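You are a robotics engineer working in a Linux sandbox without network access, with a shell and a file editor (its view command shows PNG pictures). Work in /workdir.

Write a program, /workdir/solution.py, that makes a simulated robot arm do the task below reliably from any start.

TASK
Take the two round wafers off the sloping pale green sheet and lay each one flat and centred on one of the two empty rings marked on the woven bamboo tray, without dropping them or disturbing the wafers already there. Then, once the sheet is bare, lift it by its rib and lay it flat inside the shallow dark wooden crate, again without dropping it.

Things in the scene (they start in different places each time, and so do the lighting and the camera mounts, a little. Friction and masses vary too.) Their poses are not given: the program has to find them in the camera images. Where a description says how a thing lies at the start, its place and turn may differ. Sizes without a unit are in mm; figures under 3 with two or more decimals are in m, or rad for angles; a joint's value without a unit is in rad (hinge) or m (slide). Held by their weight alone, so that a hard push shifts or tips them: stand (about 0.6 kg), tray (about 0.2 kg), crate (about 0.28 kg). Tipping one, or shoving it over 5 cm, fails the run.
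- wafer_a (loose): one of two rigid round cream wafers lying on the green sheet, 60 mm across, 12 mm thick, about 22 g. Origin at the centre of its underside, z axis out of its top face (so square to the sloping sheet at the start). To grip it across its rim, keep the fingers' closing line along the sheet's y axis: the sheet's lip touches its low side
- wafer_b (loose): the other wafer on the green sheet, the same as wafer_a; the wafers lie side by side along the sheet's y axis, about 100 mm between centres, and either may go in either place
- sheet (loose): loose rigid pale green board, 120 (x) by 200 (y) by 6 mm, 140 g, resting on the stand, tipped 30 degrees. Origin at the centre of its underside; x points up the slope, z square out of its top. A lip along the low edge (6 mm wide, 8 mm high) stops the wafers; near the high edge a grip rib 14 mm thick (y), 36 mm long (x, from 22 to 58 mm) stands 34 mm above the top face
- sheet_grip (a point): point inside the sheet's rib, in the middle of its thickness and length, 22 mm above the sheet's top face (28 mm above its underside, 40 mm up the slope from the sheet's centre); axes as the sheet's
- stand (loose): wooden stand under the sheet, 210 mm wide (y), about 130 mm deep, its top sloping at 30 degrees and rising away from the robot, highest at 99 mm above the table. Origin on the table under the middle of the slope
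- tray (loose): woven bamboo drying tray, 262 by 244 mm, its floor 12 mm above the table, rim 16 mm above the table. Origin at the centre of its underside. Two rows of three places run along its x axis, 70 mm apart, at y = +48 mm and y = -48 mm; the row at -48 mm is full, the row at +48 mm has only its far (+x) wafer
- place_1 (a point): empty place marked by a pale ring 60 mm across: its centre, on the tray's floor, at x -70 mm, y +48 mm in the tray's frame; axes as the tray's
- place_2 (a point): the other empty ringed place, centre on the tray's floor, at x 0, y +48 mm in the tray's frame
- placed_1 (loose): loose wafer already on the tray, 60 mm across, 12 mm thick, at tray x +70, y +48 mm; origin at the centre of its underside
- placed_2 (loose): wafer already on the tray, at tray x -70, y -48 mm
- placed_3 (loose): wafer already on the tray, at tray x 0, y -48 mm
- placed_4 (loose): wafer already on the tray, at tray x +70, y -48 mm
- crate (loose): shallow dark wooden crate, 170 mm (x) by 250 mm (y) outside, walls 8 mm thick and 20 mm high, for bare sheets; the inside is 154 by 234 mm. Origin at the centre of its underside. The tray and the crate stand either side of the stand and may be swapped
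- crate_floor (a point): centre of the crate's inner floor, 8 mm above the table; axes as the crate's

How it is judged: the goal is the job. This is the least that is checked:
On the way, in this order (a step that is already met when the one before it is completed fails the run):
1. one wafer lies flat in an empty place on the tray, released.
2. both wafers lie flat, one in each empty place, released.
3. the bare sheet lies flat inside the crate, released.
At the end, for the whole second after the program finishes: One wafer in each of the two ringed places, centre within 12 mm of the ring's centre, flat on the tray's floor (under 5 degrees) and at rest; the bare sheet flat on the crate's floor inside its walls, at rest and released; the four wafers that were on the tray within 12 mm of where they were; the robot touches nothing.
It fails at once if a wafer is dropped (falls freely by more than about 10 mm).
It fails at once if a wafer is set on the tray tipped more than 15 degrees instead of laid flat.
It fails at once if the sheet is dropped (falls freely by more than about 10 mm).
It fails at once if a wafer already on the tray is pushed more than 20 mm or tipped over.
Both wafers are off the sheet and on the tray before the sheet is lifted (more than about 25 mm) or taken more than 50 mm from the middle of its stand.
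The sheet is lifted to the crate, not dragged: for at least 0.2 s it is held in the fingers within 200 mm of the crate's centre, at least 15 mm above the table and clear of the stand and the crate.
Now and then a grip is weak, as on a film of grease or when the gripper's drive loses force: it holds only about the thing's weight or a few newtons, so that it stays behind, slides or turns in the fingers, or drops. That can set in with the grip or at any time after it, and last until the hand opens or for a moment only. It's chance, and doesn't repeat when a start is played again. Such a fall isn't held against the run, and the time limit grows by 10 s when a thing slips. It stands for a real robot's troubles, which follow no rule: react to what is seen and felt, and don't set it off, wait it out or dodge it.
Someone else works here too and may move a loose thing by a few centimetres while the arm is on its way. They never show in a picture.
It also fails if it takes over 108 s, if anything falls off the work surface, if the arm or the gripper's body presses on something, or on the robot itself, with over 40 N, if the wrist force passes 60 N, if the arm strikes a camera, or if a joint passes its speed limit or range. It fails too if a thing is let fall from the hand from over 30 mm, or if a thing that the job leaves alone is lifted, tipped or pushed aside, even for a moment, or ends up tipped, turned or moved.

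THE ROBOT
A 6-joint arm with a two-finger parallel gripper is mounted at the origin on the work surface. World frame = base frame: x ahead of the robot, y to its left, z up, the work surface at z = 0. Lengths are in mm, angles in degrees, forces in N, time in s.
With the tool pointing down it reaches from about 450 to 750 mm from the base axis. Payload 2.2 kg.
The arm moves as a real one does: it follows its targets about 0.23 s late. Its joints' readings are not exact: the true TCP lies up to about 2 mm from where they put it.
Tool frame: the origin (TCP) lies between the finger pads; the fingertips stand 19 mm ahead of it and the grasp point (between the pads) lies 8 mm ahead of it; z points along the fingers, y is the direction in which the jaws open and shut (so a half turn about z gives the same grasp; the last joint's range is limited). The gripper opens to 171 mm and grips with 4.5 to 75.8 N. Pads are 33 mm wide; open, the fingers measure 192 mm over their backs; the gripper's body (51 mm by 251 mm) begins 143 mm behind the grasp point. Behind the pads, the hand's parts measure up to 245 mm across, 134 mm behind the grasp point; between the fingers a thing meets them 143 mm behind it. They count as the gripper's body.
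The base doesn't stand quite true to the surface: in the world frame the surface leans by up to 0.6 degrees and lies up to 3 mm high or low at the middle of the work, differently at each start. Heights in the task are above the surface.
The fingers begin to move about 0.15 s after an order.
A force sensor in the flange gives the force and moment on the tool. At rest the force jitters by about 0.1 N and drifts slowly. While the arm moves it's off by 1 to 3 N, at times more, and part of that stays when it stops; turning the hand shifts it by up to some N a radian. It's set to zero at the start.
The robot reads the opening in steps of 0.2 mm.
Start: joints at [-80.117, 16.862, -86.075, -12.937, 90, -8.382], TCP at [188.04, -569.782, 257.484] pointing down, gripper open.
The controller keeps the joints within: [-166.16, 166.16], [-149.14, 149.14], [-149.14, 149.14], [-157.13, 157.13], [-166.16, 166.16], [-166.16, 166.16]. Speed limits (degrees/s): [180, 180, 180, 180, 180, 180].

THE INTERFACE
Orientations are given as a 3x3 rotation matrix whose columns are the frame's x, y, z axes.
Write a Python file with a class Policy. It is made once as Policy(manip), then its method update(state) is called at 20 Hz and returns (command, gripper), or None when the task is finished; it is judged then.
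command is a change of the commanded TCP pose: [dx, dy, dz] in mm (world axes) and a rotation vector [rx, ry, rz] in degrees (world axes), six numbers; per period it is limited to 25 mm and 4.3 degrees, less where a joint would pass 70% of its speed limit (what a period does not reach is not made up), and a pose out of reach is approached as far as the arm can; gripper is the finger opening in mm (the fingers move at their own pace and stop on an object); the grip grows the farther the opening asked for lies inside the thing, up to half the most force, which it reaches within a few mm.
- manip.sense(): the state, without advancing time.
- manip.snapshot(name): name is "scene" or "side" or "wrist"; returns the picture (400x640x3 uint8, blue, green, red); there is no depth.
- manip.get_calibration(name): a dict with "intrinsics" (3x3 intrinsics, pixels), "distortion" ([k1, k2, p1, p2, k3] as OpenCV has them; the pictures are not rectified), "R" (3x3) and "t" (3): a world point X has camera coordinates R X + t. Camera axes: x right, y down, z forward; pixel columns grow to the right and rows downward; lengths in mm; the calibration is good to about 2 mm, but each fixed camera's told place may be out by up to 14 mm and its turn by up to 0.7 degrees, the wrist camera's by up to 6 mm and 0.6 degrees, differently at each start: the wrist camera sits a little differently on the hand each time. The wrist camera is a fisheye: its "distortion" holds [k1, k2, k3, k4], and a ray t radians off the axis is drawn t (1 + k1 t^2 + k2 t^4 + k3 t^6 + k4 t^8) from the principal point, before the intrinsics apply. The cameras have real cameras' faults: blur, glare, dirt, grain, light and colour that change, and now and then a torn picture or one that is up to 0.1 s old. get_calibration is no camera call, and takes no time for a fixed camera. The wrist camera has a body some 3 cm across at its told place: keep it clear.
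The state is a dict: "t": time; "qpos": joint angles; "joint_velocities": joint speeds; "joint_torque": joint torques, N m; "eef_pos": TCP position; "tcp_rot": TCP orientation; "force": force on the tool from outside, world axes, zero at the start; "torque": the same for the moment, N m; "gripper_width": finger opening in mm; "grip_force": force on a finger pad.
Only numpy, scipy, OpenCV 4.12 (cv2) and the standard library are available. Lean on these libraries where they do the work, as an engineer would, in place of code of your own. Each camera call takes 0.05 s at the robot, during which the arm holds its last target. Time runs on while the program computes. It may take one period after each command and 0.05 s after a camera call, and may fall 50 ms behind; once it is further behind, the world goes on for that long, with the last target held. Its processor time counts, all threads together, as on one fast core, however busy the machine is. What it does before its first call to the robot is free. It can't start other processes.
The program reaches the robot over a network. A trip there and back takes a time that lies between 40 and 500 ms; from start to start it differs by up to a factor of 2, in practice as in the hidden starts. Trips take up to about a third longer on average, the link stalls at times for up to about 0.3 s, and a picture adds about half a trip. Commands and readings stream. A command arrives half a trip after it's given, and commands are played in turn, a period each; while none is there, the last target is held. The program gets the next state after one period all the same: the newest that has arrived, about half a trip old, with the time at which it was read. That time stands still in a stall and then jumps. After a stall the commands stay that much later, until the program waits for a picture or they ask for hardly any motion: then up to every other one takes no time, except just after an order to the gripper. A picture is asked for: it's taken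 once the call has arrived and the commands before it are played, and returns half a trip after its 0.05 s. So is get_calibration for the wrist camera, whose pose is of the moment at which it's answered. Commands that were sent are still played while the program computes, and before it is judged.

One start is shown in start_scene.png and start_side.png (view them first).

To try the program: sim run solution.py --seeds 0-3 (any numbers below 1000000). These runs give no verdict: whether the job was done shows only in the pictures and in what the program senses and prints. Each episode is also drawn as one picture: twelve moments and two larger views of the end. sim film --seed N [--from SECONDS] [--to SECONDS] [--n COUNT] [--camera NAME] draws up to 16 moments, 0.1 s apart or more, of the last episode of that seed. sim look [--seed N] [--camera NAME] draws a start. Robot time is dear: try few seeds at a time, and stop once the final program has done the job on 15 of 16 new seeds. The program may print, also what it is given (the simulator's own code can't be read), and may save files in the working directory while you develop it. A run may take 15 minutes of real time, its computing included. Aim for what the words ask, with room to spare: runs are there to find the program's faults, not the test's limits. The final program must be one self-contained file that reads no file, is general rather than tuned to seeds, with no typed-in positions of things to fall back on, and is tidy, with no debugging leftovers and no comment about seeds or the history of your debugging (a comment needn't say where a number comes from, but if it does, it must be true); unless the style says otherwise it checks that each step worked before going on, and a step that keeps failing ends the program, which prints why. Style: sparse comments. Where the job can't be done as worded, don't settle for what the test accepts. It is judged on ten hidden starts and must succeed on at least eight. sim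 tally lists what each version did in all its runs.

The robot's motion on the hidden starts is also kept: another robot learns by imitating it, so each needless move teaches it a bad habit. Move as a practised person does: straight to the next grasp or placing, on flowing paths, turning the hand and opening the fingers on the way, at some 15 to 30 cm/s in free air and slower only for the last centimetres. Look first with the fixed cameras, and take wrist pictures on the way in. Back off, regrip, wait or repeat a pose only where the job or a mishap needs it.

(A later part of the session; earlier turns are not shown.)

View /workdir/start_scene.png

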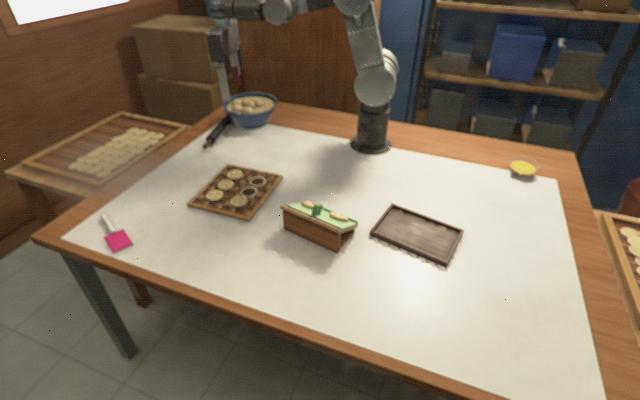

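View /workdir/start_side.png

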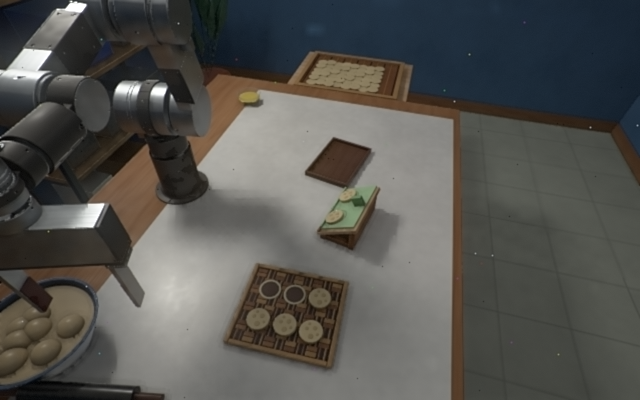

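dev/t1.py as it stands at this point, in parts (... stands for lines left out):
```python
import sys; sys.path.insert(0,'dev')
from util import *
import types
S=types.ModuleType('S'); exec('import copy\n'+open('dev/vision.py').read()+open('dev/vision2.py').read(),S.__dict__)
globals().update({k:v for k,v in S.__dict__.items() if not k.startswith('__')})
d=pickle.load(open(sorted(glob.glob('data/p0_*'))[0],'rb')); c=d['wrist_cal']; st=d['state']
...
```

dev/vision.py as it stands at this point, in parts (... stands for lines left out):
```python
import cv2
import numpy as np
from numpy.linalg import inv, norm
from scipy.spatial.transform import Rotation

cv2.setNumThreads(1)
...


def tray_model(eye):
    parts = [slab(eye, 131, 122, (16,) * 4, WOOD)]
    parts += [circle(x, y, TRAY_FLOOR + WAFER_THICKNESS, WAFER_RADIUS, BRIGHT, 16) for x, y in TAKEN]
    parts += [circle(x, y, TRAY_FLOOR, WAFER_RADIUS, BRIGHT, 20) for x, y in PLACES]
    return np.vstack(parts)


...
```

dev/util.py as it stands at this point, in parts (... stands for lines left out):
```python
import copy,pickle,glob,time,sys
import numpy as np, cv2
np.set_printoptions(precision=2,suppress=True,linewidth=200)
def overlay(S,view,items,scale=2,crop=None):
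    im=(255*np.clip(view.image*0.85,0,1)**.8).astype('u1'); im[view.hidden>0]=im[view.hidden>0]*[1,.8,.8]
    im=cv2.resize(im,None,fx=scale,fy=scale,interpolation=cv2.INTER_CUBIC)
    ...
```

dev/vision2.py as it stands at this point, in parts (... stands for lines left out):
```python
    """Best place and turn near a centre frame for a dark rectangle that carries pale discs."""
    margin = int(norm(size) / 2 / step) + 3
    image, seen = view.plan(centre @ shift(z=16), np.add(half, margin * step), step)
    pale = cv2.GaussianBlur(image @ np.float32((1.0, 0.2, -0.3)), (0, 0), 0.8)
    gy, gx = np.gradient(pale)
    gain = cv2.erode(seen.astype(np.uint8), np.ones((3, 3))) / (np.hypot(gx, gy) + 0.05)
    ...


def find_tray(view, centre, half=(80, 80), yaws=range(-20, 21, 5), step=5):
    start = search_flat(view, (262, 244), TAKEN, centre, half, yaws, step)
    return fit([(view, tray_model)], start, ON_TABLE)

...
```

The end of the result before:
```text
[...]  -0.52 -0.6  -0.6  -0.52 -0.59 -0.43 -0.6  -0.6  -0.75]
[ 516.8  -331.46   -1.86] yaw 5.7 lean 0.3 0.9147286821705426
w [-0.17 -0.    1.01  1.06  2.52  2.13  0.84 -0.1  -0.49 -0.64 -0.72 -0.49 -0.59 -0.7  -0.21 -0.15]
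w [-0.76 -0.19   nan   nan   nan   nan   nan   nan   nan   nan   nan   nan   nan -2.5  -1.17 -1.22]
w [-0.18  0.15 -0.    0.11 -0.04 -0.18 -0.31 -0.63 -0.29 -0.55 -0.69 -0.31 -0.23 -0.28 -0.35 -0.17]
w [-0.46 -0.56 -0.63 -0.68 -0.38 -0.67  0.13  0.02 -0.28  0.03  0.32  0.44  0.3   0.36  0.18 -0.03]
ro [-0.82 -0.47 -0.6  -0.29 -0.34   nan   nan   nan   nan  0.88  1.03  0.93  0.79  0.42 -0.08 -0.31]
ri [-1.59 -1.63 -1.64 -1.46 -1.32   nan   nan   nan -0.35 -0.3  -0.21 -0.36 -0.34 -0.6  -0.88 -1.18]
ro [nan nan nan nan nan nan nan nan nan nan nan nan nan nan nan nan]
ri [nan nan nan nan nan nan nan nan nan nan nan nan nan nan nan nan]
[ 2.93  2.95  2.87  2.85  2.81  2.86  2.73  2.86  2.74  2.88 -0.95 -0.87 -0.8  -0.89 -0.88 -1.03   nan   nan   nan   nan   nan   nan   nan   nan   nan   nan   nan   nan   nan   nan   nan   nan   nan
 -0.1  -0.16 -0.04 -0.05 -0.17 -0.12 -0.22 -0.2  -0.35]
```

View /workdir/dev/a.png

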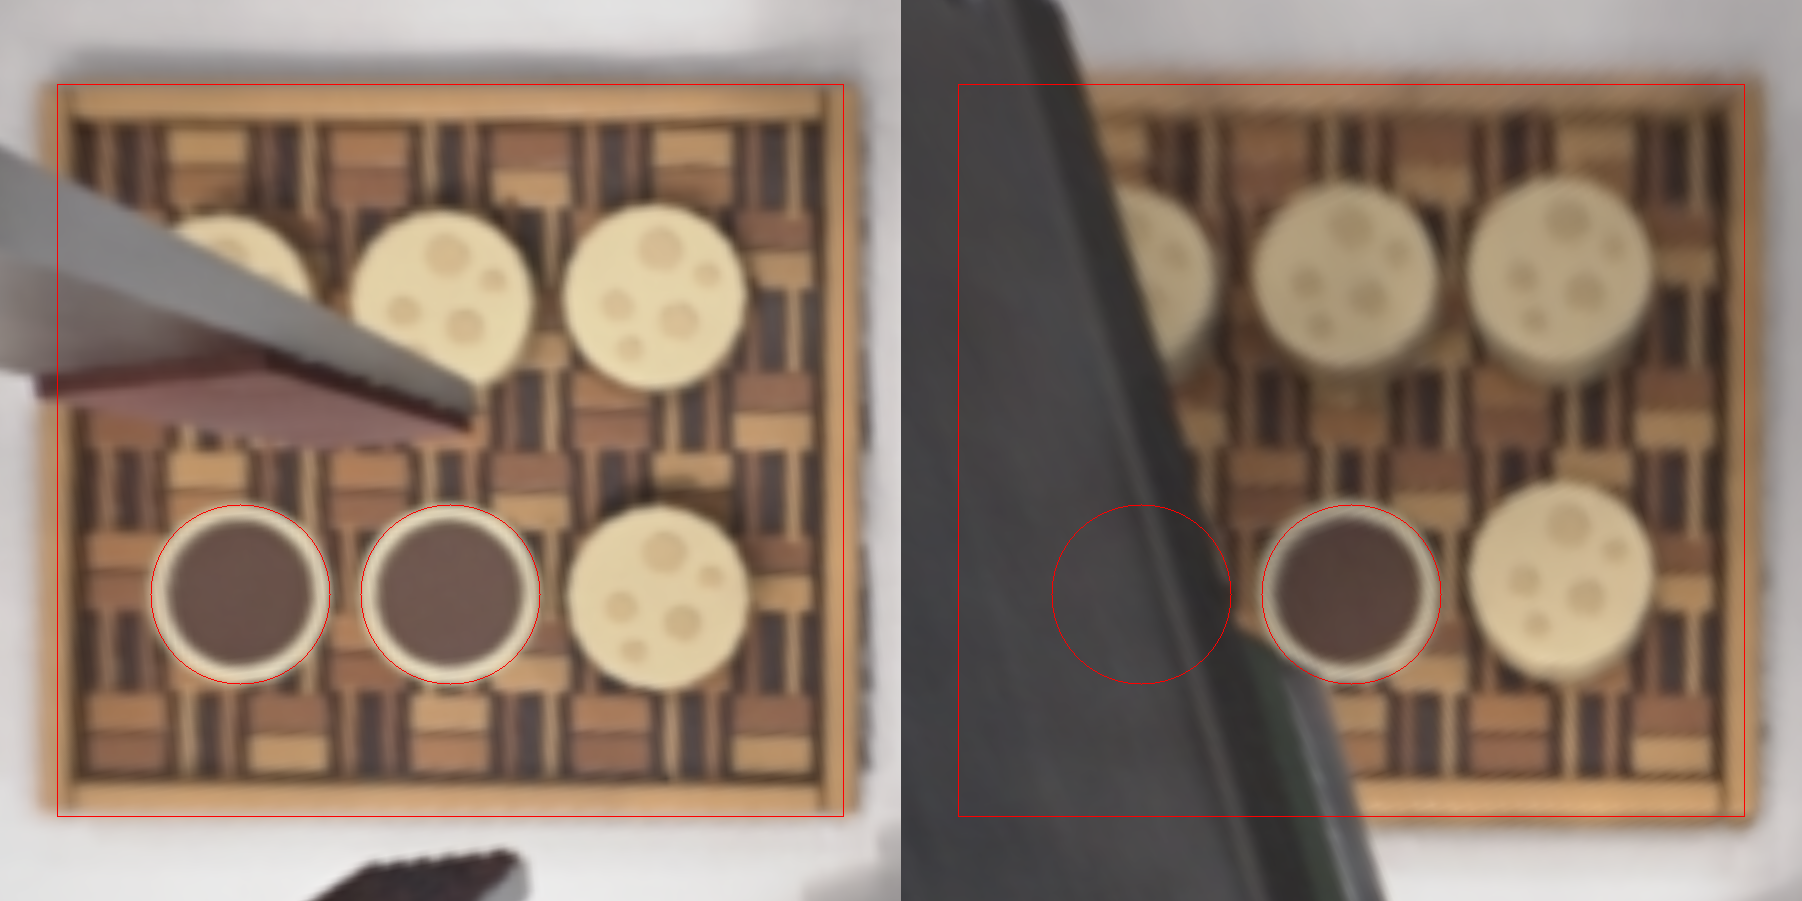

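```bash
cd /workdir; python3 - <<'E'
v=open('dev/vision.py').read()+open('dev/vision2.py').read()
v=v.replace("import cv2\n","import copy\n\nimport cv2\n",1).replace("from scipy.spatial","from scipy.interpolate import BSpline\nfrom scipy.spatial")
v=v.replace("slab(eye, 131, 122, (16,) * 4, WOOD)","slab(eye, 136, 121.5, (12,) * 4, WOOD)").replace("WAFER_THICKNESS, WAFER_RADIUS, BRIGHT, 16)","WAFER_THICKNESS, 29.4, BRIGHT, 16)")
v=v.replace("    parts += [circle(x, y, TRAY_FLOOR, WAFER_RADIUS, BRIGHT, 20) for x, y in PLACES]\n","    for x, y in PLACES:\n        parts += [circle(x, y, TRAY_FLOOR, 30.0, BRIGHT, 16), circle(x, y, TRAY_FLOOR, 24.6, DARK, 16)]\n")
v=v.replace("(262, 244)","(272, 244)").replace("image @ np.float32((1.0, 0.2, -0.3))","image @ np.float32((1.2, 0.4, -0.9))")
v+='''

# ---------------------------------------------------------------- motion

PERIOD = 0.05
SPEED, SLOW, ACCELERATION = 280.0, 25.0, 700.0
MM_PER_DEGREE = 6.5
DOWN = np.diag([1.0, -1, -1, 1])
START = pose((188.04, -569.782, 257.484), -71.735) @ DOWN
WAFER_GRASP = shift(z=FINGERTIP + 3) @ DOWN
RIB_GRASP = shift(40, 0, SHEET_THICKNESS + FINGERTIP + 7) @ DOWN
WAFER_OPENING, RIB_OPENING, SQUEEZE = 80.0, 44.0, 8.0


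def trajectory(start, vias, goal, speed=SPEED, gentle=0.0, turning=(0.0, 1.0)):
    """Tool frames, one a period, on a smooth curve drawn towards the vias; slow for the last `gentle` mm."""
    control = np.array([start[:3, 3], *vias, goal[:3, 3]])
    degree = min(3, len(control) - 1)
    knots = np.r_[np.zeros(degree), np.linspace(0, 1, len(control) - degree + 1), np.ones(degree)]
    points = BSpline(knots, control, degree)(np.linspace(0, 1, 300))
    length = np.r_[0, np.cumsum(norm(np.diff(points, axis=0), axis=1) + 1e-6)]
    share = np.clip((length / length[-1] - turning[0]) / (turning[1] - turning[0]), 0, 1)
    share = share * share * (3 - 2 * share)
    rotation = turn(start, goal)
    effort = np.maximum(np.diff(length), np.diff(share) * norm(rotation) * MM_PER_DEGREE)
    done = np.cumsum(effort) - effort / 2
    left = effort.sum() - done
    pace = np.minimum(speed, np.sqrt(2 * ACCELERATION * np.minimum(done, left)))
    if gentle:
        pace = np.minimum(pace, np.sqrt(SLOW ** 2 + ACCELERATION * np.maximum(left - gentle, 0)))
    times = np.r_[0, np.cumsum(effort / pace)]
    along = np.interp(np.arange(-2 * PERIOD, times[-1] + 4 * PERIOD, PERIOD), times, length)
    for s in np.convolve(along, np.array([1, 2, 2, 1]) / 6, "valid"):
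        position = [np.interp(s, length, axis) for axis in points.T]
        yield moved(start, np.r_[position - start[:3, 3], rotation * np.interp(s, length, share)])


class Mishap(Exception):
    """A step went wrong."""


class Policy:
    def __init__(self, manip):
        self.manip = manip
        self.state = manip.sense()
        self.target = START
        self.opening = self.state["gripper_width"]
        self.steps = self.job()

    def update(self, state):
        self.state = state
        frame = next(self.steps, None)
        if frame is None:
            return None
        command = np.r_[frame[:3, 3] - self.target[:3, 3], turn(self.target, frame)]
        self.target = frame
        return command, self.opening

    @property
    def tool(self):
        return join(self.state["tcp_rot"], self.state["eef_pos"])

    def wait(self, periods):
        for _ in range(periods):
            yield self.target

    def picture(self, name):
        image = self.manip.snapshot(name)
        self.state = self.manip.sense()
        if name == "wrist":
            lens, camera = self.wrist_lens, self.tool @ self.mount
        else:
            lens = self.manip.get_calibration(name)
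            camera = inv(join(lens["R"], lens["t"]))
        return View(image, lens, camera, self.tool, self.state["gripper_width"])

    def survey(self):
        self.wrist_lens = self.manip.get_calibration("wrist")
        self.told = self.mount = inv(self.tool) @ inv(join(self.wrist_lens["R"], self.wrist_lens["t"]))
        centre = shift(*WORK_CENTRE)
        v = self.picture("side")
        g = green_patch(v, centre @ shift(z=70), WORK_HALF, 8).mean(0)
        self.sheet, _ = find_sheet(v, centre @ pose((*g, SHEET_HEIGHT), 0, SLOPE))
        v.hide(self.sheet, box((-70, 70), (-105, 105), (0, 10)) + [(-90, -105, -30), (-90, 105, -30), (30, 105, -100), (30, -105, -100)])
        self.tray, _ = find_tray(v, centre, (200, 450), range(-60, 61, 6), 6)
        v.hide(self.tray, box((-135, 135), (-126, 126), (0, 16)))
        self.crate, _ = find_crate(v, centre, (200, 450), range(-90, 90, 6), 6)

    def fly(self, goal, rise, height, **kw):
        a = apply(self.target, (0, 0, -rise))
        b = goal[:3, 3].copy()
        b[2] = max(b[2], height)
        vias = [a, a + (b - a) * 0.25, a + (b - a) * 0.75, b]
        vias[1][2] = vias[2][2] = max(height, vias[1][2]) if rise else vias[1][2]
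        yield from trajectory(self.target, vias, goal, turning=(0.08, 0.95))

    def descend(self, goal):
        d = distance(self.target, goal)
        yield from trajectory(self.target, [apply(goal, (0, 0, -0.8 * d)), apply(goal, (0, 0, -0.5 * d))], goal, 150, 5, (0, 0.5))

    def probe(self, base):
        yield from self.wait(12)
        for _ in range(10):
            f = (self.state["force"] - base) @ -self.tool[:3, 2]
            print("   probe", round(f, 1), apply(inv(self.target), self.tool[:3, 3]).round(2), self.tool[:3, 3].round(1))
            if f > 6:
                break
            yield self.target @ shift(z=0.7)
            yield from self.wait(12)

    def job(self):
        self.survey()
        for i, (place, y) in enumerate(zip(PLACES, (-50, 50))):
            self.opening = WAFER_OPENING
            yield from self.fly(self.sheet @ shift(-24, y, 6 + 65) @ WAFER_GRASP, 80 * i, 160)
            yield from self.wait(3)
            v = self.picture("wrist")
            base = self.state["force"]
            if i == 0:
                self.mount, _ = fit_mount([v], self.told)
                v.camera = v.tool @ self.mount
                v.hide_hand()
            self.sheet, s = find_sheet(v, self.sheet)
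            w = min((w for w, _ in find_wafers(v, self.sheet @ shift(z=6), (45, 85))), key=lambda w: distance(w, self.sheet @ shift(-24, y, 6)))
            w, s2 = fit([(v, wafer_on_sheet_model)], w, (10, 10, 0.3, .1, .1, .1), axes=w[:3, :3])
            print("sheet", self.sheet[:3, 3].round(1), s, apply(inv(self.sheet), w[:3, 3]).round(1), s2)
            yield from self.descend(w @ WAFER_GRASP)
            if i == 0:
                yield from self.probe(base)
                yield w @ WAFER_GRASP
                yield from self.wait(8)
            self.opening = 60 - SQUEEZE
            yield from self.wait(14)
            self.picture("wrist")
            yield from self.fly(self.tray @ shift(*place, TRAY_FLOOR + 45) @ WAFER_GRASP, 70, 160)
            yield from self.wait(3)
            v = self.picture("wrist")
            base = self.state["force"]
            v.hide(v.tool @ inv(WAFER_GRASP), np.vstack([circle(0, 0, z, 31, ANY)[:, :3] for z in (0, 12)]))
            self.tray, s = find_tray(v, self.tray)
            print("tray", self.tray[:3, 3].round(1), s)
            yield from self.descend(self.tray @ shift(*place, TRAY_FLOOR + 2) @ WAFER_GRASP)
            yield from self.probe(base)
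            self.opening = WAFER_OPENING
            yield from self.wait(8)
            self.picture("wrist")
        yield from self.fly(self.sheet @ shift(z=60) @ RIB_GRASP, 80, 190)
        self.opening = RIB_OPENING
        yield from self.wait(8)
        v = self.picture("wrist")
        self.sheet, s = find_sheet(v, self.sheet)
        print("sheet", self.sheet[:3, 3].round(1), s)
        yield from self.descend(self.sheet @ RIB_GRASP)
        self.opening = 14 - SQUEEZE
        yield from self.wait(16)
        yield from self.fly(self.crate @ shift(-20, 0, CRATE_FLOOR + 50) @ RIB_GRASP, 60, 175)
        yield from self.wait(3)
        v = self.picture("wrist")
        base = self.state["force"]
        held, s = fit([(v, sheet_model)], v.tool @ inv(RIB_GRASP), (5, 1, 5, 0.5, 10, 0.5), axes=v.tool[:3, :3])
        print("held", (inv(v.tool @ inv(RIB_GRASP)) @ held).round(3), s)
        v.hide(held, box((-61, 61), (-101, 101), (0, 8)))
        self.crate, s = find_crate(v, self.crate)
        print("crate", self.crate[:3, 3].round(1), s)
        yield from self.descend(self.crate @ shift(0, 0, CRATE_FLOOR + 3) @ inv(held) @ v.tool)
        yield from self.probe(base)
        self.opening = RIB_OPENING
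        yield from self.wait(8)
        self.picture("wrist")
        yield from trajectory(self.target, [], self.target @ shift(z=-60))
'''
open('solution.py','w').write(v)
E
cat > dev/rec.py <<'E'
import sys,pickle,time,os,types,traceback
S=types.ModuleType('S'); exec(compile(open('/workdir/solution.py').read(),'solution.py','exec'),S.__dict__)
class Proxy:
    def __init__(s,m):
        s.m=m; s.f=open('/workdir/data/run_%.2f.pkl'%time.time(),'wb'); print('log',s.f.name)
    def put(s,*a): pickle.dump(a,s.f); s.f.flush()
    def sense(s): r=s.m.sense(); s.put('sense',r); return r
    def snapshot(s,n): r=s.m.snapshot(n); s.put('snapshot',r,n); return r
    def get_calibration(s,n): r=s.m.get_calibration(n); s.put('cal',r,n); return r
class Policy:
    def __init__(s,m): s.x=Proxy(m); s.p=S.Policy(s.x)
    def update(s,st):
        s.x.put('state',st); r=s.p.update(st); s.x.put('cmd',r,s.p.target); return r
E
sim run dev/rec.py --seeds 1
```

```text
seed 1: ran (45.48 s, 0.11 s of it while the program computed)
  peaks (forces smoothed over 0.04 s; joint_speed as a share of its limit): {'wrist_N': 26.93, 'joint_speed': 0.53}
  printed:
    log /workdir/data/run_1799220480.22.pkl
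    sheet [569.7  41.9  59.6] 1.0 [-24.2 -47.4   6. ] 0.7708333333333334
       probe 11.7 [ 4.32  1.83 -1.83] [552.6 -14.3  75.4]
    tray [ 518.7 -375.6    0. ] 0.8358974358974359
       probe -0.6 [ 1.87  0.85 -1.22] [ 523.1 -328.3   36.8]
       probe -0.9 [ 1.72  0.72 -0.84] [ 522.9 -328.1   35.7]
       probe -0.1 [ 1.72  0.7  -0.82] [ 522.9 -328.1   35. ]
       probe 0.2 [ 1.72  0.68 -0.81] [ 522.9 -328.1   34.3]
       probe -0.4 [ 1.76  0.71 -0.85] [ 523.  -328.1   33.6]
       probe -0.6 [ 1.75  0.7  -0.84] [ 522.9 -328.1   32.9]
       probe -0.4 [ 1.72  0.66 -0.81] [ 522.9 -328.1   32.2]
       probe 0.1 [ 1.85  0.77 -0.99] [ 523.  -328.2   31.7]
       probe 5.3 [ 2.27  1.06 -1.55] [ 523.4 -328.5   31.5]
       probe 8.6 [ 2.71  1.38 -2.23] [ 523.9 -328.9   31.5]
    sheet [569.3  36.3  60.9] 1.0 [-23.4  52.1   6. ] 0.6458333333333334
    tray [ 5.172e+02 -3.656e+02  2.000e-01] 0.7478991596638656
       probe 0.0 [23.11  0.54 -3.04] [ 473.1 -315.5   39.3]
       probe -0.4 [22.99  0.39 -2.73] [ 473.  -315.4   38.3]
       probe 0.0 [22.97  0.37 -2.7 ] [ 473.  -315.4   37.5]
       probe 0.0 [22.99  0.39 -2.72] [ 473.  -315.4   36.9]
       probe -0.4 [22.99  0.35 -2.71] [ 473.  -315.4   36.2]
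       probe -0.3 [23.01  0.36 -2.72] [ 473.  -315.4   35.5]
       probe -0.3 [23.    0.34 -2.71] [ 472.9 -315.4   34.8]
       probe -0.2 [22.98  0.41 -2.72] [ 472.9 -315.4   34.1]
       probe -0.3 [22.97  0.39 -2.71] [ 472.9 -315.4   33.4]
       probe -0.1 [22.97  0.43 -2.73] [ 472.9 -315.5   32.7]
    sheet [572.3  38.6  60.7] 0.9759036144578314
    held [[ 1.000e+00 -2.000e-03 -0.000e+00 -8.000e-02]
     [ 2.000e-03  1.000e+00  0.000e+00 -1.520e-01]
     [ 0.000e+00 -0.000e+00  1.000e+00  3.903e+00]
     [ 0.000e+00  0.000e+00  0.000e+00  1.000e+00]] 0.45588235294117646
    crate [506.  328.2  -5.7] 0.7402597402597403
       probe 25.5 [ 29.78  -0.17 -11.26] [576.  329.6  44.5]
seed 1 drawn, picture: /workdir/pics/film_4_1.png
1 run
```

View /workdir/pics/film_4_1.png

```bash
cd /workdir; cat >> dev/util.py <<'E'
def load(f):
    L=[]
    with open(f,'rb') as h:
        while True:
            try: L.append(pickle.load(h))
            except EOFError: return L
def last(i=-1): return sorted(glob.glob('/workdir/data/run_*'))[i]
def module():
    import types
    S=types.ModuleType('S'); exec(compile(open('/workdir/solution.py').read(),'solution.py','exec'),S.__dict__); return S
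E
cat > dev/trace.py <<'E'
import sys; sys.path.insert(0,'dev')
from util import *
np.set_printoptions(precision=1)
f=sys.argv[1]; L=load(last(int(f)) if len(f)<5 else f); a,b,k=map(float,sys.argv[2:5]); n=0
for e in L:
    if e[0] in('state','sense'): st=e[1]
    if e[0]=='snapshot' and a<=st['t']<=b: print('--',e[2])
    if e[0]=='cmd' and e[1] is not None and a<=st['t']<=b:
        n+=1
        if n%k==0: print('%.2f'%st['t'],e[2][:3,3],st['eef_pos'],st['qpos'][1:4].round(),st['force'],'w %.1f/%.0f gf %.1f'%(st['gripper_width'],e[1][1],st['grip_force']))
E
python3 dev/trace.py -1 0 46 5
```

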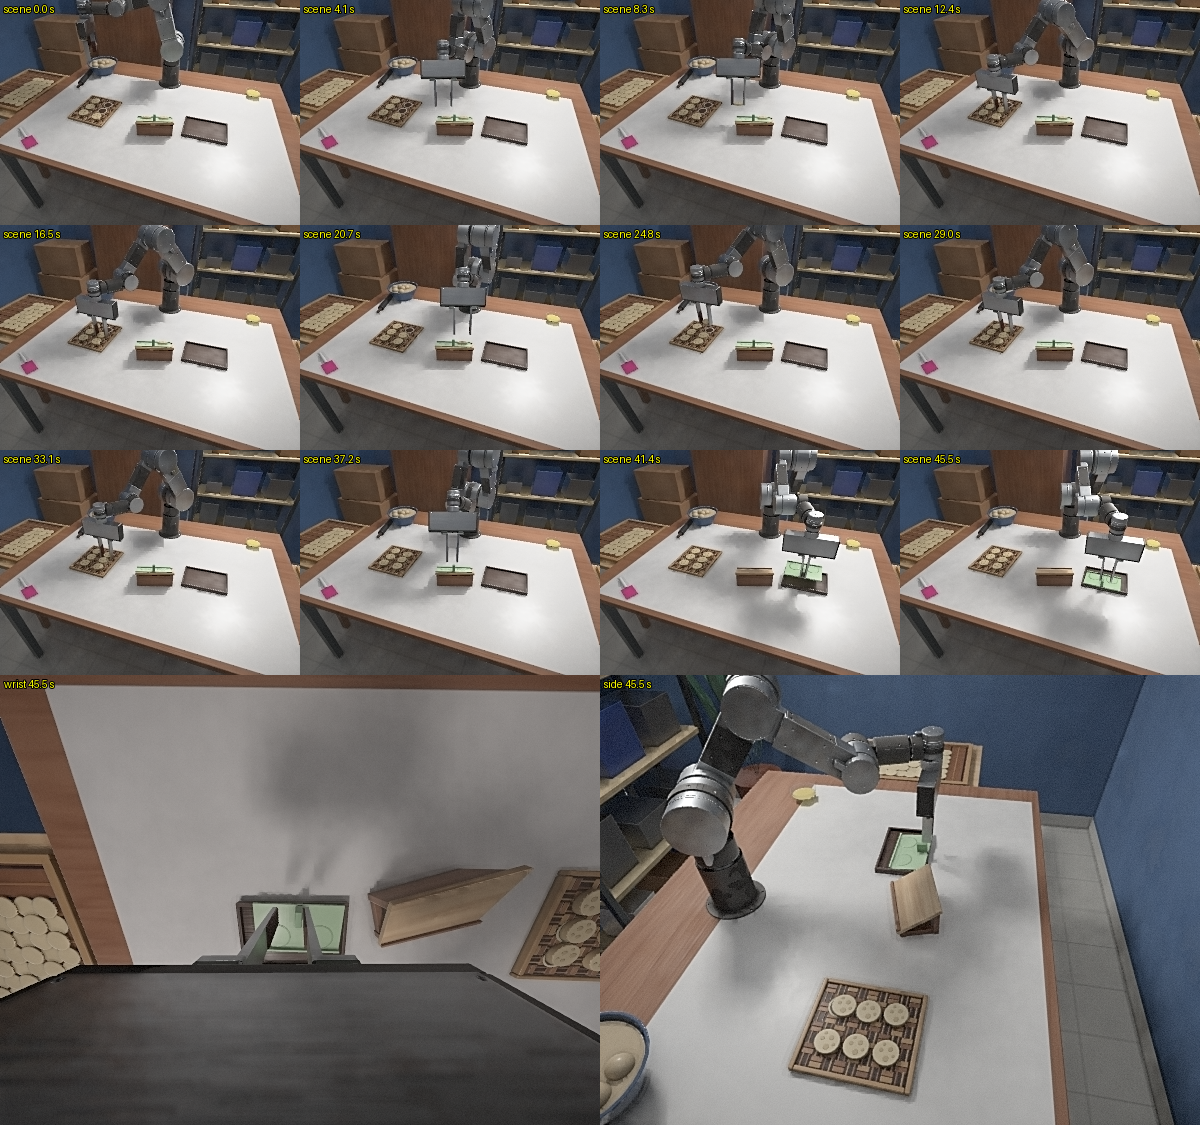

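```text
-- side
0.62 [ 194.3 -559.8  255.8] [ 186.9 -564.   246.6] [ 17. -87. -13.] [ 0.3  0.3 -0.1] w 171.4/80 gf 0.0
0.87 [ 221.6 -515.9  249.1] [ 188.2 -564.4  249.9] [ 17. -87. -13.] [-0.7 -0.1 -0.3] w 156.7/80 gf 0.0
1.12 [ 258.4 -456.9  242. ] [ 203.3 -543.7  251.4] [ 14. -91. -15.] [-0.8 -0.8 -0.2] w 125.1/80 gf 0.0
1.36 [ 292.8 -401.6  237.5] [ 234.  -495.9  245.7] [   8. -100.  -18.] [0.4 0.2 0.9] w 94.4/80 gf 0.0
1.61 [ 320.2 -357.7  235. ] [ 269.9 -438.6  240.4] [   1. -110.  -23.] [-0.4  3.1 -1. ] w 80.1/80 gf 0.0
1.87 [ 344.5 -318.7  232.6] [ 299.9 -389.8  237. ] [  -5. -119.  -28.] [0.4 1.3 3. ] w 80.1/80 gf 0.0
2.11 [ 367.6 -281.6  229.8] [ 324.9 -349.2  234.7] [ -10. -126.  -32.] [0.4 1.8 0.8] w 79.9/80 gf 0.0
2.37 [ 390.8 -244.4  225.9] [ 349.6 -309.5  232.2] [ -13. -132.  -37.] [1.  2.4 1.2] w 79.9/80 gf 0.0
2.61 [ 415.2 -205.2  219.8] [ 372.  -273.8  229.4] [ -15. -136.  -41.] [0.1 2.8 2.1] w 79.9/80 gf 0.0
2.86 [ 442.9 -160.8  209.4] [ 395.5 -236.5  225.2] [ -16. -141.  -47.] [0.9 3.2 0.1] w 79.9/80 gf 0.0
3.11 [ 476.8 -106.4  190. ] [ 421.  -196.9  219.3] [ -14. -144.  -54.] [0.4 2.4 0.9] w 79.9/80 gf 0.0
3.37 [508.4 -55.6 160.3] [ 452.4 -149.3  207.3] [  -8. -148.  -66.] [-1.9  3.8  1. ] w 80.1/80 gf 0.0
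3.62 [519.6 -37.6 134.5] [488.4 -97.  186.6] [   5. -149.  -83.] [0.2 3.4 0.6] w 80.1/80 gf 0.0
3.86 [519.7 -37.4 132. ] [513.4 -54.8 156.2] [  20. -148.  -99.] [-0.7  5.   1. ] w 80.1/80 gf 0.0
-- wrist
4.36 [520.9 -32.1 127.7] [521.8 -38.8 134.4] [  29. -147. -108.] [-1.3  4.7  1.3] w 80.1/80 gf 0.0
4.61 [533.8 -18.6 100. ] [522.  -37.9 133.3] [  29. -147. -108.] [-1.2  3.7  2. ] w 80.1/80 gf 0.0
4.86 [545.2 -14.6  79.1] [527.8 -27.9 120.7] [  35. -145. -114.] [-0.6  4.6  2.3] w 80.1/80 gf 0.0
5.11 [548.9 -13.5  72.5] [539.8 -18.4  92.9] [  44. -142. -120.] [-0.6  4.9  1.8] w 80.1/80 gf 0.0
5.35 [549.3 -13.4  71.6] [547.5 -15.1  78. ] [  48. -139. -122.] [-0.9  3.7  1.5] w 80.1/80 gf 0.0
5.61 [549.3 -13.4  71.6] [551.7 -14.5  75.4] [  49. -138. -123.] [-5.   3.8  9.7] w 80.1/80 gf 4.5
5.86 [549.3 -13.4  71.6] [552.5 -14.3  75.4] [  50. -138. -123.] [-5.7  3.2 11.4] w 80.1/80 gf 5.3
6.09 [549.3 -13.4  71.6] [552.6 -14.3  75.4] [  50. -138. -123.] [-6.   3.4 11.5] w 80.1/80 gf 5.4
6.36 [549.3 -13.4  71.6] [552.6 -14.3  75.4] [  50. -138. -123.] [-6.   3.5 11.6] w 80.1/52 gf 5.4
6.58 [549.3 -13.4  71.6] [552.6 -14.3  75.4] [  50. -138. -123.] [-6.2  3.3 11.7] w 80.1/52 gf 5.4
6.86 [549.3 -13.4  71.6] [552.5 -13.2  74.9] [  50. -138. -123.] [-3.2  6.4  7.9] w 60.0/52 gf 3.4
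-- wrist
7.38 [548.6 -13.6  73. ] [552.5 -13.2  74.9] [  50. -138. -123.] [-3.1  6.   8. ] w 59.3/52 gf 39.1
7.62 [534.9 -20.9  99. ] [552.5 -13.2  74.9] [  50. -138. -123.] [-2.8  6.1  7.8] w 59.3/52 gf 39.0
7.87 [518.  -64.3 142.2] [545.6 -16.   81.1] [  47. -140. -121.] [ 1.2  5.4 -0. ] w 59.3/52 gf 37.9
8.11 [ 518.2 -132.6  156.3] [529.8 -34.2 113.6] [  36. -144. -113.] [-0.9  6.1  1.3] w 59.3/52 gf 37.9
8.38 [ 519.7 -202.5  159.8] [521.3 -89.7 145.4] [  19. -142.  -90.] [-0.5  5.2  3.2] w 59.3/52 gf 37.9
8.62 [ 521.2 -272.5  159.4] [ 520.8 -156.4  154.5] [  14. -131.  -67.] [0.5 6.2 1.2] w 59.3/52 gf 37.9
8.86 [ 522.4 -325.2  123.7] [ 521.6 -220.7  157.6] [  16. -117.  -50.] [0.7 3.4 1.5] w 59.3/52 gf 37.9
9.12 [ 522.5 -331.    84.4] [ 523.7 -292.7  150.1] [  23. -102.  -38.] [1.3 3.5 3. ] w 59.3/52 gf 37.9
9.38 [ 522.5 -331.    79.9] [ 520.7 -322.7  104.1] [ 32. -98. -39.] [ 0.8  2.3 -1.1] w 59.3/52 gf 37.9
-- wrist
9.88 [ 522.2 -329.9   77.1] [ 524.1 -331.4   81.7] [ 35. -98. -43.] [0.6 4.2 0.1] w 59.3/52 gf 37.9
10.14 [ 521.4 -327.3   52. ] [ 524.4 -331.9   81. ] [ 35. -98. -43.] [1.2 3.8 0.3] w 59.3/52 gf 37.9
10.39 [ 521.3 -327.3   39.1] [ 523.8 -329.9   68.1] [ 37. -99. -45.] [1.7 3.8 0.5] w 59.3/52 gf 37.9
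10.63 [ 521.2 -327.3   35.6] [ 522.6 -328.    47.2] [ 39. -99. -49.] [ 1.5  3.8 -0.8] w 59.3/52 gf 37.9
10.89 [ 521.2 -327.3   35.6] [ 523.  -328.2   38.9] [ 41. -99. -50.] [1.9 4.3 0. ] w 59.3/52 gf 37.9
11.13 [ 521.2 -327.3   35.6] [ 523.1 -328.3   37.1] [ 41. -99. -50.] [ 1.7  4.3 -0.1] w 59.3/52 gf 37.9
11.38 [ 521.2 -327.3   34.9] [ 523.  -328.2   36.6] [ 41. -99. -50.] [1.9 3.9 0. ] w 59.3/52 gf 37.9
11.64 [ 521.2 -327.3   34.9] [ 523.  -328.2   36.2] [ 41. -99. -51.] [1.8 3.6 0. ] w 59.3/52 gf 37.9
11.88 [ 521.2 -327.3   34.9] [ 522.9 -328.1   35.7] [ 41. -99. -51.] [ 1.6  3.6 -0.4] w 59.3/52 gf 37.9
12.14 [ 521.2 -327.3   34.2] [ 522.9 -328.1   35.7] [ 41. -99. -51.] [ 1.5  3.5 -0.4] w 59.3/52 gf 37.9
12.38 [ 521.2 -327.3   34.2] [ 522.9 -328.1   35.1] [ 41. -99. -51.] [ 1.4  3.4 -0.2] w 59.3/52 gf 37.9
12.64 [ 521.2 -327.3   33.5] [ 522.9 -328.1   35. ] [ 41. -99. -51.] [1.2 3.7 0.5] w 59.3/52 gf 37.9
12.89 [ 521.2 -327.3   33.5] [ 523.  -328.2   35. ] [ 41. -99. -51.] [1.5 3.7 0.5] w 59.3/52 gf 37.9
13.14 [ 521.2 -327.3   33.5] [ 522.9 -328.1   34.3] [ 41. -99. -51.] [1.4 3.7 0.7] w 59.3/52 gf 37.9
13.38 [ 521.2 -327.3   32.8] [ 522.9 -328.1   34.3] [ 41. -99. -51.] [1.3 3.8 0.7] w 59.3/52 gf 37.9
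13.64 [ 521.2 -327.3   32.8] [ 522.9 -328.1   33.9] [ 41. -99. -51.] [1.4 3.6 0.1] w 59.3/52 gf 37.9
13.88 [ 521.2 -327.4   32.1] [ 523.  -328.1   33.6] [ 41. -99. -51.] [1.6 3.9 0.1] w 59.3/52 gf 37.9
14.13 [ 521.2 -327.4   32.1] [ 522.9 -328.1   33.6] [ 41. -99. -51.] [ 1.3  4.2 -0. ] w 59.3/52 gf 37.9
14.39 [ 521.2 -327.4   32.1] [ 522.9 -328.1   32.9] [ 42. -99. -51.] [ 1.2  4.  -0. ] w 59.3/52 gf 37.9
14.64 [ 521.2 -327.4   31.4] [ 522.9 -328.1   32.9] [ 42. -99. -51.] [ 1.   4.2 -0. ] w 59.3/52 gf 37.9
14.88 [ 521.2 -327.4   31.4] [ 523.  -328.2   32.7] [ 42. -99. -51.] [1.2 4.4 0.1] w 59.3/52 gf 37.9
15.13 [ 521.2 -327.4   31.4] [ 522.9 -328.1   32.2] [  42. -100.  -51.] [1.  3.8 0.4] w 59.3/52 gf 37.9
15.38 [ 521.2 -327.4   30.7] [ 522.9 -328.1   32.2] [  42. -100.  -51.] [1.1 3.7 0.2] w 59.3/52 gf 37.9
15.64 [ 521.2 -327.4   30.7] [ 523.  -328.2   31.8] [ 42. -99. -51.] [0.7 3.6 0.3] w 59.3/52 gf 37.9
15.89 [ 521.2 -327.4   30. ] [ 523.  -328.2   31.7] [ 42. -99. -51.] [0.4 3.9 0.6] w 59.3/52 gf 37.9
16.14 [ 521.2 -327.4   30. ] [ 523.1 -328.3   31.6] [ 42. -99. -51.] [0.3 3.8 1.6] w 59.3/52 gf 37.9
16.39 [ 521.2 -327.4   30. ] [ 523.4 -328.5   31.5] [ 42. -99. -51.] [-0.1  4.6  4.7] w 59.3/52 gf 37.9
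16.64 [ 521.2 -327.4   29.3] [ 523.4 -328.5   31.5] [ 42. -99. -51.] [-0.   4.7  5.9] w 59.3/52 gf 37.9
16.89 [ 521.2 -327.4   29.3] [ 523.7 -328.8   31.5] [ 42. -99. -51.] [-0.4  5.   7.9] w 59.3/52 gf 37.9
17.12 [ 521.2 -327.4   29.3] [ 523.9 -328.9   31.5] [ 42. -99. -51.] [-1.3  5.4  9.1] w 59.3/80 gf 38.0
17.38 [ 521.2 -327.4   29.3] [ 523.9 -328.9   31.5] [ 42. -99. -51.] [-1.5  5.8  9.5] w 59.3/80 gf 38.0
-- wrist
17.91 [ 521.2 -327.3   33.6] [ 523.4 -330.    31.6] [ 42. -99. -52.] [1.1 2.2 6.5] w 79.9/80 gf 3.1
18.16 [ 521.  -321.    72.3] [ 523.3 -329.8   31.5] [ 42. -99. -51.] [1.7 2.  5.6] w 79.9/80 gf 2.5
18.40 [ 518.  -279.7  124.8] [ 520.8 -326.2   44.4] [  40. -100.  -49.] [ 2.3  3.  -1.4] w 80.1/80 gf 0.0
18.65 [ 513.  -214.3  148.3] [ 522.4 -309.9   94.4] [  32. -101.  -44.] [ 1.8  3.2 -0.3] w 80.1/80 gf 0.0
18.90 [ 507.8 -145.2  157.4] [ 519.5 -260.5  135.1] [  22. -109.  -45.] [1.7 2.4 1.8] w 80.1/80 gf 0.0
19.16 [502.4 -75.4 159.9] [ 514.8 -192.9  154.3] [  14. -122.  -54.] [-0.4  2.4  0.3] w 80.1/80 gf 0.0
19.41 [497.1  -5.6 159.8] [ 510.3 -124.3  161. ] [  10. -135.  -69.] [0.1 2.9 1. ] w 80.1/80 gf 0.0
19.65 [492.3  56.9 150.2] [506.6 -57.4 163. ] [  12. -145.  -87.] [-2.4  3.6  1.9] w 80.1/80 gf 0.0
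19.90 [491.2  71.1 129.2] [513.8  10.9 163.5] [  20. -148. -103.] [-0.4  4.8  1.8] w 80.1/80 gf 0.0
20.15 [491.2  71.1 128.2] [514.   58.  147.2] [  29. -149. -114.] [-1.2  5.3  1.7] w 80.1/80 gf 0.0
-- wrist
20.66 [497.3  71.  117.8] [512.   68.9 132.7] [  34. -148. -120.] [-0.3  3.1  2. ] w 80.1/80 gf 0.0
20.91 [513.1  74.5  89.7] [512.2  69.4 129. ] [  35. -148. -120.] [-1.9  4.   1.8] w 80.1/80 gf 0.0
21.13 [520.1  76.4  77. ] [522.2  70.3 111.9] [  41. -145. -123.] [-1.1  4.9  1. ] w 80.1/80 gf 0.0
21.42 [522.1  77.   73.5] [534.9  73.6  85.9] [  48. -141. -126.] [-0.4  4.8  1.7] w 80.1/80 gf 0.0
21.66 [522.1  77.   73.5] [542.2  74.6  82.4] [  50. -139. -127.] [-6.8  3.5 16.7] w 79.9/52 gf 8.0
21.92 [522.1  77.   73.5] [544.7  73.9  81.6] [  51. -139. -127.] [-6.7  1.  19.2] w 66.4/52 gf 9.2
-- wrist
22.43 [521.9  76.9  73.7] [544.8  73.5  81.2] [  51. -139. -127.] [-7.   0.5 18.7] w 59.3/52 gf 40.9
22.68 [511.6  72.1  92.6] [544.8  73.5  81.2] [  51. -139. -127.] [-7.   0.5 18.8] w 59.3/52 gf 40.9
22.93 [489.3  35.8 134.5] [539.6  74.4  81.7] [  50. -140. -127.] [1.9 5.9 0.6] w 59.3/52 gf 37.9
23.15 [479.2 -30.6 152.6] [525.3  64.1 104.8] [  42. -144. -123.] [-0.5  5.8 -0.2] w 59.3/52 gf 37.9
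23.43 [ 472.7 -100.1  158.2] [510.3  12.1 142.1] [  24. -148. -106.] [-0.1  6.1  1.5] w 59.3/52 gf 37.9
23.68 [ 466.1 -169.7  159.9] [501.5 -53.  154.2] [  12. -145.  -84.] [0.2 5.4 0.7] w 59.3/52 gf 37.9
23.93 [ 459.5 -239.4  159.8] [ 494.1 -121.4  158. ] [   7. -136.  -65.] [1.  4.6 0.7] w 59.3/52 gf 37.9
24.17 [ 453.4 -304.6  140.7] [ 487.6 -185.8  159.8] [   9. -125.  -50.] [0.5 4.9 1.6] w 59.3/52 gf 37.9
24.43 [ 451.6 -323.1   91.9] [ 480.9 -259.3  156.9] [  14. -113.  -39.] [1.  3.4 0.8] w 59.3/52 gf 37.9
24.68 [ 451.6 -323.6   78.9] [ 474.8 -307.8  123.8] [  22. -108.  -40.] [ 1.3  3.7 -0.5] w 59.3/52 gf 37.9
-- wrist
25.20 [ 451.5 -322.8   78.3] [ 474.1 -323.9   82.1] [  29. -108.  -46.] [1.6 4.5 0.6] w 59.3/52 gf 37.9
25.44 [ 450.3 -314.3   58.1] [ 474.5 -324.8   81.7] [  29. -108.  -47.] [1.3 4.5 0.3] w 59.3/52 gf 37.9
25.70 [ 450.1 -313.9   41.4] [ 474.8 -321.6   76.3] [  30. -108.  -48.] [2.9 4.  0.6] w 59.3/52 gf 37.9
25.94 [ 450.  -313.9   36.6] [ 472.8 -315.7   53.7] [  33. -110.  -51.] [ 2.2  3.7 -0.2] w 59.3/52 gf 37.9
26.18 [ 450.  -313.9   36.5] [ 473.1 -315.6   43.1] [  34. -110.  -53.] [ 1.3  4.4 -0.4] w 59.3/52 gf 37.9
26.43 [ 450.  -313.9   36.5] [ 473.1 -315.6   39.7] [  35. -110.  -54.] [ 1.7  3.5 -0.2] w 59.3/52 gf 37.9
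26.70 [ 450.  -313.9   35.8] [ 473.1 -315.5   39.2] [  35. -110.  -54.] [1.6 3.7 0.1] w 59.3/52 gf 37.9
26.93 [ 450.  -313.9   35.8] [ 473.1 -315.5   39. ] [  35. -110.  -54.] [1.6 3.6 0.6] w 59.3/52 gf 37.9
27.19 [ 450.  -313.9   35.8] [ 472.9 -315.4   38.3] [  35. -110.  -54.] [1.7 3.5 0.1] w 59.3/52 gf 37.9
27.45 [ 450.  -313.9   35.1] [ 473.  -315.4   38.3] [  35. -110.  -54.] [ 1.8  3.6 -0.3] w 59.3/52 gf 37.9
27.70 [ 450.  -313.9   35.1] [ 473.  -315.4   37.9] [  35. -110.  -54.] [1.9 3.5 0.2] w 59.3/52 gf 37.9
27.94 [ 450.  -313.9   34.4] [ 473.  -315.4   37.5] [  35. -110.  -54.] [1.8 4.2 0.3] w 59.3/52 gf 37.9
28.19 [ 450.  -313.9   34.4] [ 473.  -315.4   37.5] [  35. -110.  -54.] [1.9 4.2 0.3] w 59.3/52 gf 37.9
28.43 [ 450.  -313.9   34.4] [ 472.9 -315.4   36.9] [  35. -110.  -55.] [ 1.7  3.3 -0. ] w 59.3/52 gf 37.9
28.69 [ 450.  -313.9   33.7] [ 473.  -315.4   36.9] [  35. -110.  -55.] [1.8 3.4 0.2] w 59.3/52 gf 37.9
28.95 [ 450.  -313.9   33.7] [ 473.1 -315.5   36.7] [  35. -110.  -55.] [ 2.   3.8 -0. ] w 59.3/52 gf 37.9
29.20 [ 450.  -313.9   33.7] [ 472.9 -315.3   36.1] [  36. -110.  -55.] [2.3 4.2 0.1] w 59.3/52 gf 37.9
29.45 [ 450.  -313.9   33. ] [ 473.  -315.4   36.2] [  36. -110.  -55.] [ 2.1  4.3 -0. ] w 59.3/52 gf 37.9
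29.69 [ 450.  -313.9   33. ] [ 472.9 -315.4   35.6] [  36. -110.  -55.] [ 2.   4.2 -0.1] w 59.3/52 gf 37.9
29.95 [ 450.  -313.9   32.3] [ 473.  -315.4   35.5] [  36. -110.  -55.] [ 2.   4.  -0.2] w 59.3/52 gf 37.9
30.20 [ 450.  -313.9   32.3] [ 473.1 -315.5   35.4] [  36. -110.  -55.] [ 1.8  4.  -0.2] w 59.3/52 gf 37.9
30.43 [ 450.  -313.9   32.3] [ 472.9 -315.3   34.7] [  36. -110.  -55.] [ 2.   4.3 -0.1] w 59.3/52 gf 37.9
30.69 [ 450.  -314.    31.6] [ 473.  -315.4   34.8] [  36. -110.  -55.] [ 1.9  4.7 -0.1] w 59.3/52 gf 37.9
30.93 [ 450.  -314.    31.6] [ 473.  -315.4   34.3] [  36. -110.  -55.] [ 2.1  4.2 -0.2] w 59.3/52 gf 37.9
31.20 [ 449.9 -314.    30.9] [ 472.9 -315.4   34.1] [  36. -110.  -55.] [1.9 4.4 0.1] w 59.3/52 gf 37.9
31.44 [ 449.9 -314.    30.9] [ 472.9 -315.5   34.1] [  36. -110.  -55.] [ 1.7  4.1 -0. ] w 59.3/52 gf 37.9
31.70 [ 449.9 -314.    30.9] [ 472.8 -315.4   33.3] [  36. -110.  -55.] [1.  4.2 0. ] w 59.3/52 gf 37.9
31.93 [ 449.9 -314.    30.2] [ 472.9 -315.4   33.3] [  36. -110.  -55.] [ 1.1  4.3 -0.1] w 59.3/52 gf 37.9
32.17 [ 449.9 -314.    30.2] [ 473.  -315.5   33.3] [  36. -110.  -55.] [1.  4.5 0.2] w 59.3/52 gf 37.9
32.43 [ 449.9 -314.    30.2] [ 472.9 -315.5   32.7] [  36. -110.  -55.] [1.  4.2 0.3] w 59.3/52 gf 37.9
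32.70 [ 449.9 -314.    29.5] [ 472.9 -315.5   32.6] [  36. -110.  -55.] [0.8 4.1 0.4] w 59.3/52 gf 37.9
32.95 [ 449.9 -314.    29.5] [ 472.9 -315.5   32.2] [  36. -110.  -55.] [0.2 4.7 2.1] w 59.3/52 gf 38.8
33.19 [ 449.9 -314.    29.5] [ 473.  -315.6   32.2] [  36. -110.  -55.] [-0.   4.9  2.9] w 59.3/80 gf 39.4
33.45 [ 449.9 -314.    29.5] [ 473.  -315.6   32.2] [  36. -110.  -55.] [0.  4.9 3.5] w 59.3/80 gf 39.7
-- wrist
33.98 [ 450.1 -313.7   38.2] [ 473.3 -315.3   32.2] [  36. -110.  -55.] [0.8 5.8 3.9] w 79.9/80 gf 1.8
34.24 [ 453.1 -305.1   84.9] [ 472.1 -314.9   32.4] [  36. -110.  -55.] [1.6 3.1 0.8] w 80.1/80 gf 0.2
34.49 [ 465.1 -267.5  141.2] [ 471.9 -312.3   55.6] [  32. -110.  -51.] [ 1.5  3.8 -1.2] w 80.1/80 gf 0.0
34.73 [ 483.3 -208.8  173.8] [ 479.7 -297.4  105.7] [  25. -110.  -44.] [1.3 2.2 0.1] w 80.1/80 gf 0.0
34.99 [ 503.7 -143.3  187.2] [ 495.1 -250.   156.5] [  15. -114.  -43.] [0.7 2.4 1.6] w 80.1/80 gf 0.0
35.24 [524.4 -76.5 190. ] [ 513.6 -191.4  181.7] [  10. -121.  -49.] [-0.5  3.2  0.2] w 80.1/80 gf 0.0
35.48 [545.  -10.  188.6] [ 532.9 -131.1  191.2] [   8. -129.  -62.] [0.6 4.6 2.4] w 80.1/80 gf 0.0
35.73 [557.9  31.4 170. ] [554.8 -62.7 193.8] [  12. -135.  -77.] [-0.9  3.2  1. ] w 80.1/80 gf 0.0
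35.99 [558.4  33.2 160.5] [573.8   1.2 187.6] [  19. -135.  -89.] [-1.7  4.8  2.3] w 80.1/80 gf 0.0
36.24 [558.4  33.2 160.5] [580.3  27.1 168.9] [  25. -135.  -96.] [-1.1  5.2  0.6] w 80.1/44 gf 0.0
-- wrist
36.75 [559.   33.5 159.8] [581.6  31.4 163.6] [  27. -135.  -98.] [-0.5  3.8  1.7] w 44.4/44 gf 0.0
36.99 [572.4  38.5 139.6] [581.5  31.6 163.1] [  27. -135.  -98.] [-0.8  3.5  1.8] w 44.0/44 gf 0.0
37.23 [585.2  42.5 117.1] [586.4  33.5 158.2] [  29. -134.  -99.] [-1.8  3.8  2.2] w 44.0/44 gf 0.0
37.50 [589.3  43.7 109.8] [600.5  38.4 132.2] [  36. -130. -102.] [0.1 5.4 1.8] w 44.0/44 gf 0.0
37.74 [590.   43.9 108.5] [608.8  41.2 116.5] [  40. -128. -104.] [-0.7  4.5  1. ] w 44.0/6 gf 0.0
38.00 [590.   43.9 108.5] [614.1  42.2 115. ] [  41. -127. -105.] [-5.1  3.6 11.2] w 43.8/6 gf 5.3
38.24 [590.   43.9 108.5] [614.8  43.6 114.6] [  42. -127. -105.] [-4.4  6.3 11. ] w 17.9/6 gf 11.3
38.49 [589.9  43.9 108.8] [614.9  43.5 114.6] [  42. -127. -105.] [-4.   5.1 11.2] w 13.9/6 gf 44.5
38.74 [579.2  42.7 127.7] [614.9  43.5 114.7] [  42. -127. -105.] [-4.5  4.9 11.4] w 13.9/6 gf 44.5
38.92 [555.1  76.7 166.2] [614.2  43.1 114.7] [  41. -127. -105.] [2.6 5.  3.1] w 13.9/6 gf 43.8
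39.25 [543.2 145.2 173.7] [597.4  43.8 141.3] [  34. -131. -102.] [-1.1  5.1  1.8] w 13.9/6 gf 43.6
39.48 [532.  214.1 175. ] [585.9  53.7 151.6] [  30. -133.  -98.] [-1.   3.5 -1. ] w 13.9/6 gf 43.6
39.74 [520.9 281.9 167. ] [572.1 110.6 168.7] [  22. -130.  -84.] [-0.8  4.5  1. ] w 13.9/6 gf 43.6
40.00 [516.9 306.9 112.8] [560.8 180.6 172.2] [  18. -120.  -62.] [ 0.3  3.  -1.7] w 13.9/6 gf 43.6
40.25 [516.7 307.9  89.4] [550.5 249.3 172.8] [  21. -105.  -42.] [2.5 6.3 1.4] w 13.9/6 gf 43.6
40.49 [516.7 307.9  88.9] [541.  293.8 138.1] [ 28. -97. -35.] [ 2.   5.4 -0.9] w 13.9/6 gf 43.5
-- wrist
41.11 [526.9 315.1  87. ] [539.9 306.2  92.4] [ 34. -96. -40.] [ 1.4  3.9 -0.6] w 13.9/6 gf 43.5
41.34 [545.1 328.1  62.4] [541.1 307.5  91.1] [ 35. -96. -40.] [ 0.8  3.6 -0.5] w 13.9/6 gf 43.5
41.61 [546.2 328.9  40.6] [559.8 320.3  83. ] [ 39. -91. -39.] [2.2 4.3 0.5] w 13.9/6 gf 43.6
41.86 [546.2 328.9  33.9] [567.5 326.3  62. ] [ 43. -88. -40.] [0.9 3.5 0.1] w 13.9/6 gf 43.6
42.12 [546.2 328.9  33.3] [569.5 327.2  44.7] [ 45. -88. -42.] [0.4 2.7 6.7] w 13.9/6 gf 45.0
42.36 [546.2 328.9  33.3] [574.9 329.2  44.5] [ 46. -88. -44.] [-2.   3.5 22.4] w 13.9/6 gf 49.4
42.61 [546.2 328.9  33.3] [576.  329.6  44.5] [ 46. -88. -44.] [-3.3  3.3 25. ] w 13.9/44 gf 50.1
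42.86 [546.2 328.9  33.3] [576.  329.6  44.5] [ 46. -88. -44.] [-3.8  2.9 25.5] w 13.9/44 gf 50.2
-- wrist
43.38 [546.2 328.9  36.5] [575.5 333.3  45. ] [ 46. -88. -44.] [ 0.5  9.  21. ] w 43.8/44 gf 10.4
43.62 [546.3 329.   70.2] [575.5 333.3  45. ] [ 46. -88. -44.] [ 1.2  9.4 20.1] w 44.0/44 gf 10.0
43.88 [546.3 329.   92.9] [567.1 327.6  48.4] [ 44. -88. -41.] [ 0.4  3.6 -2.3] w 44.0/44 gf 0.0
```

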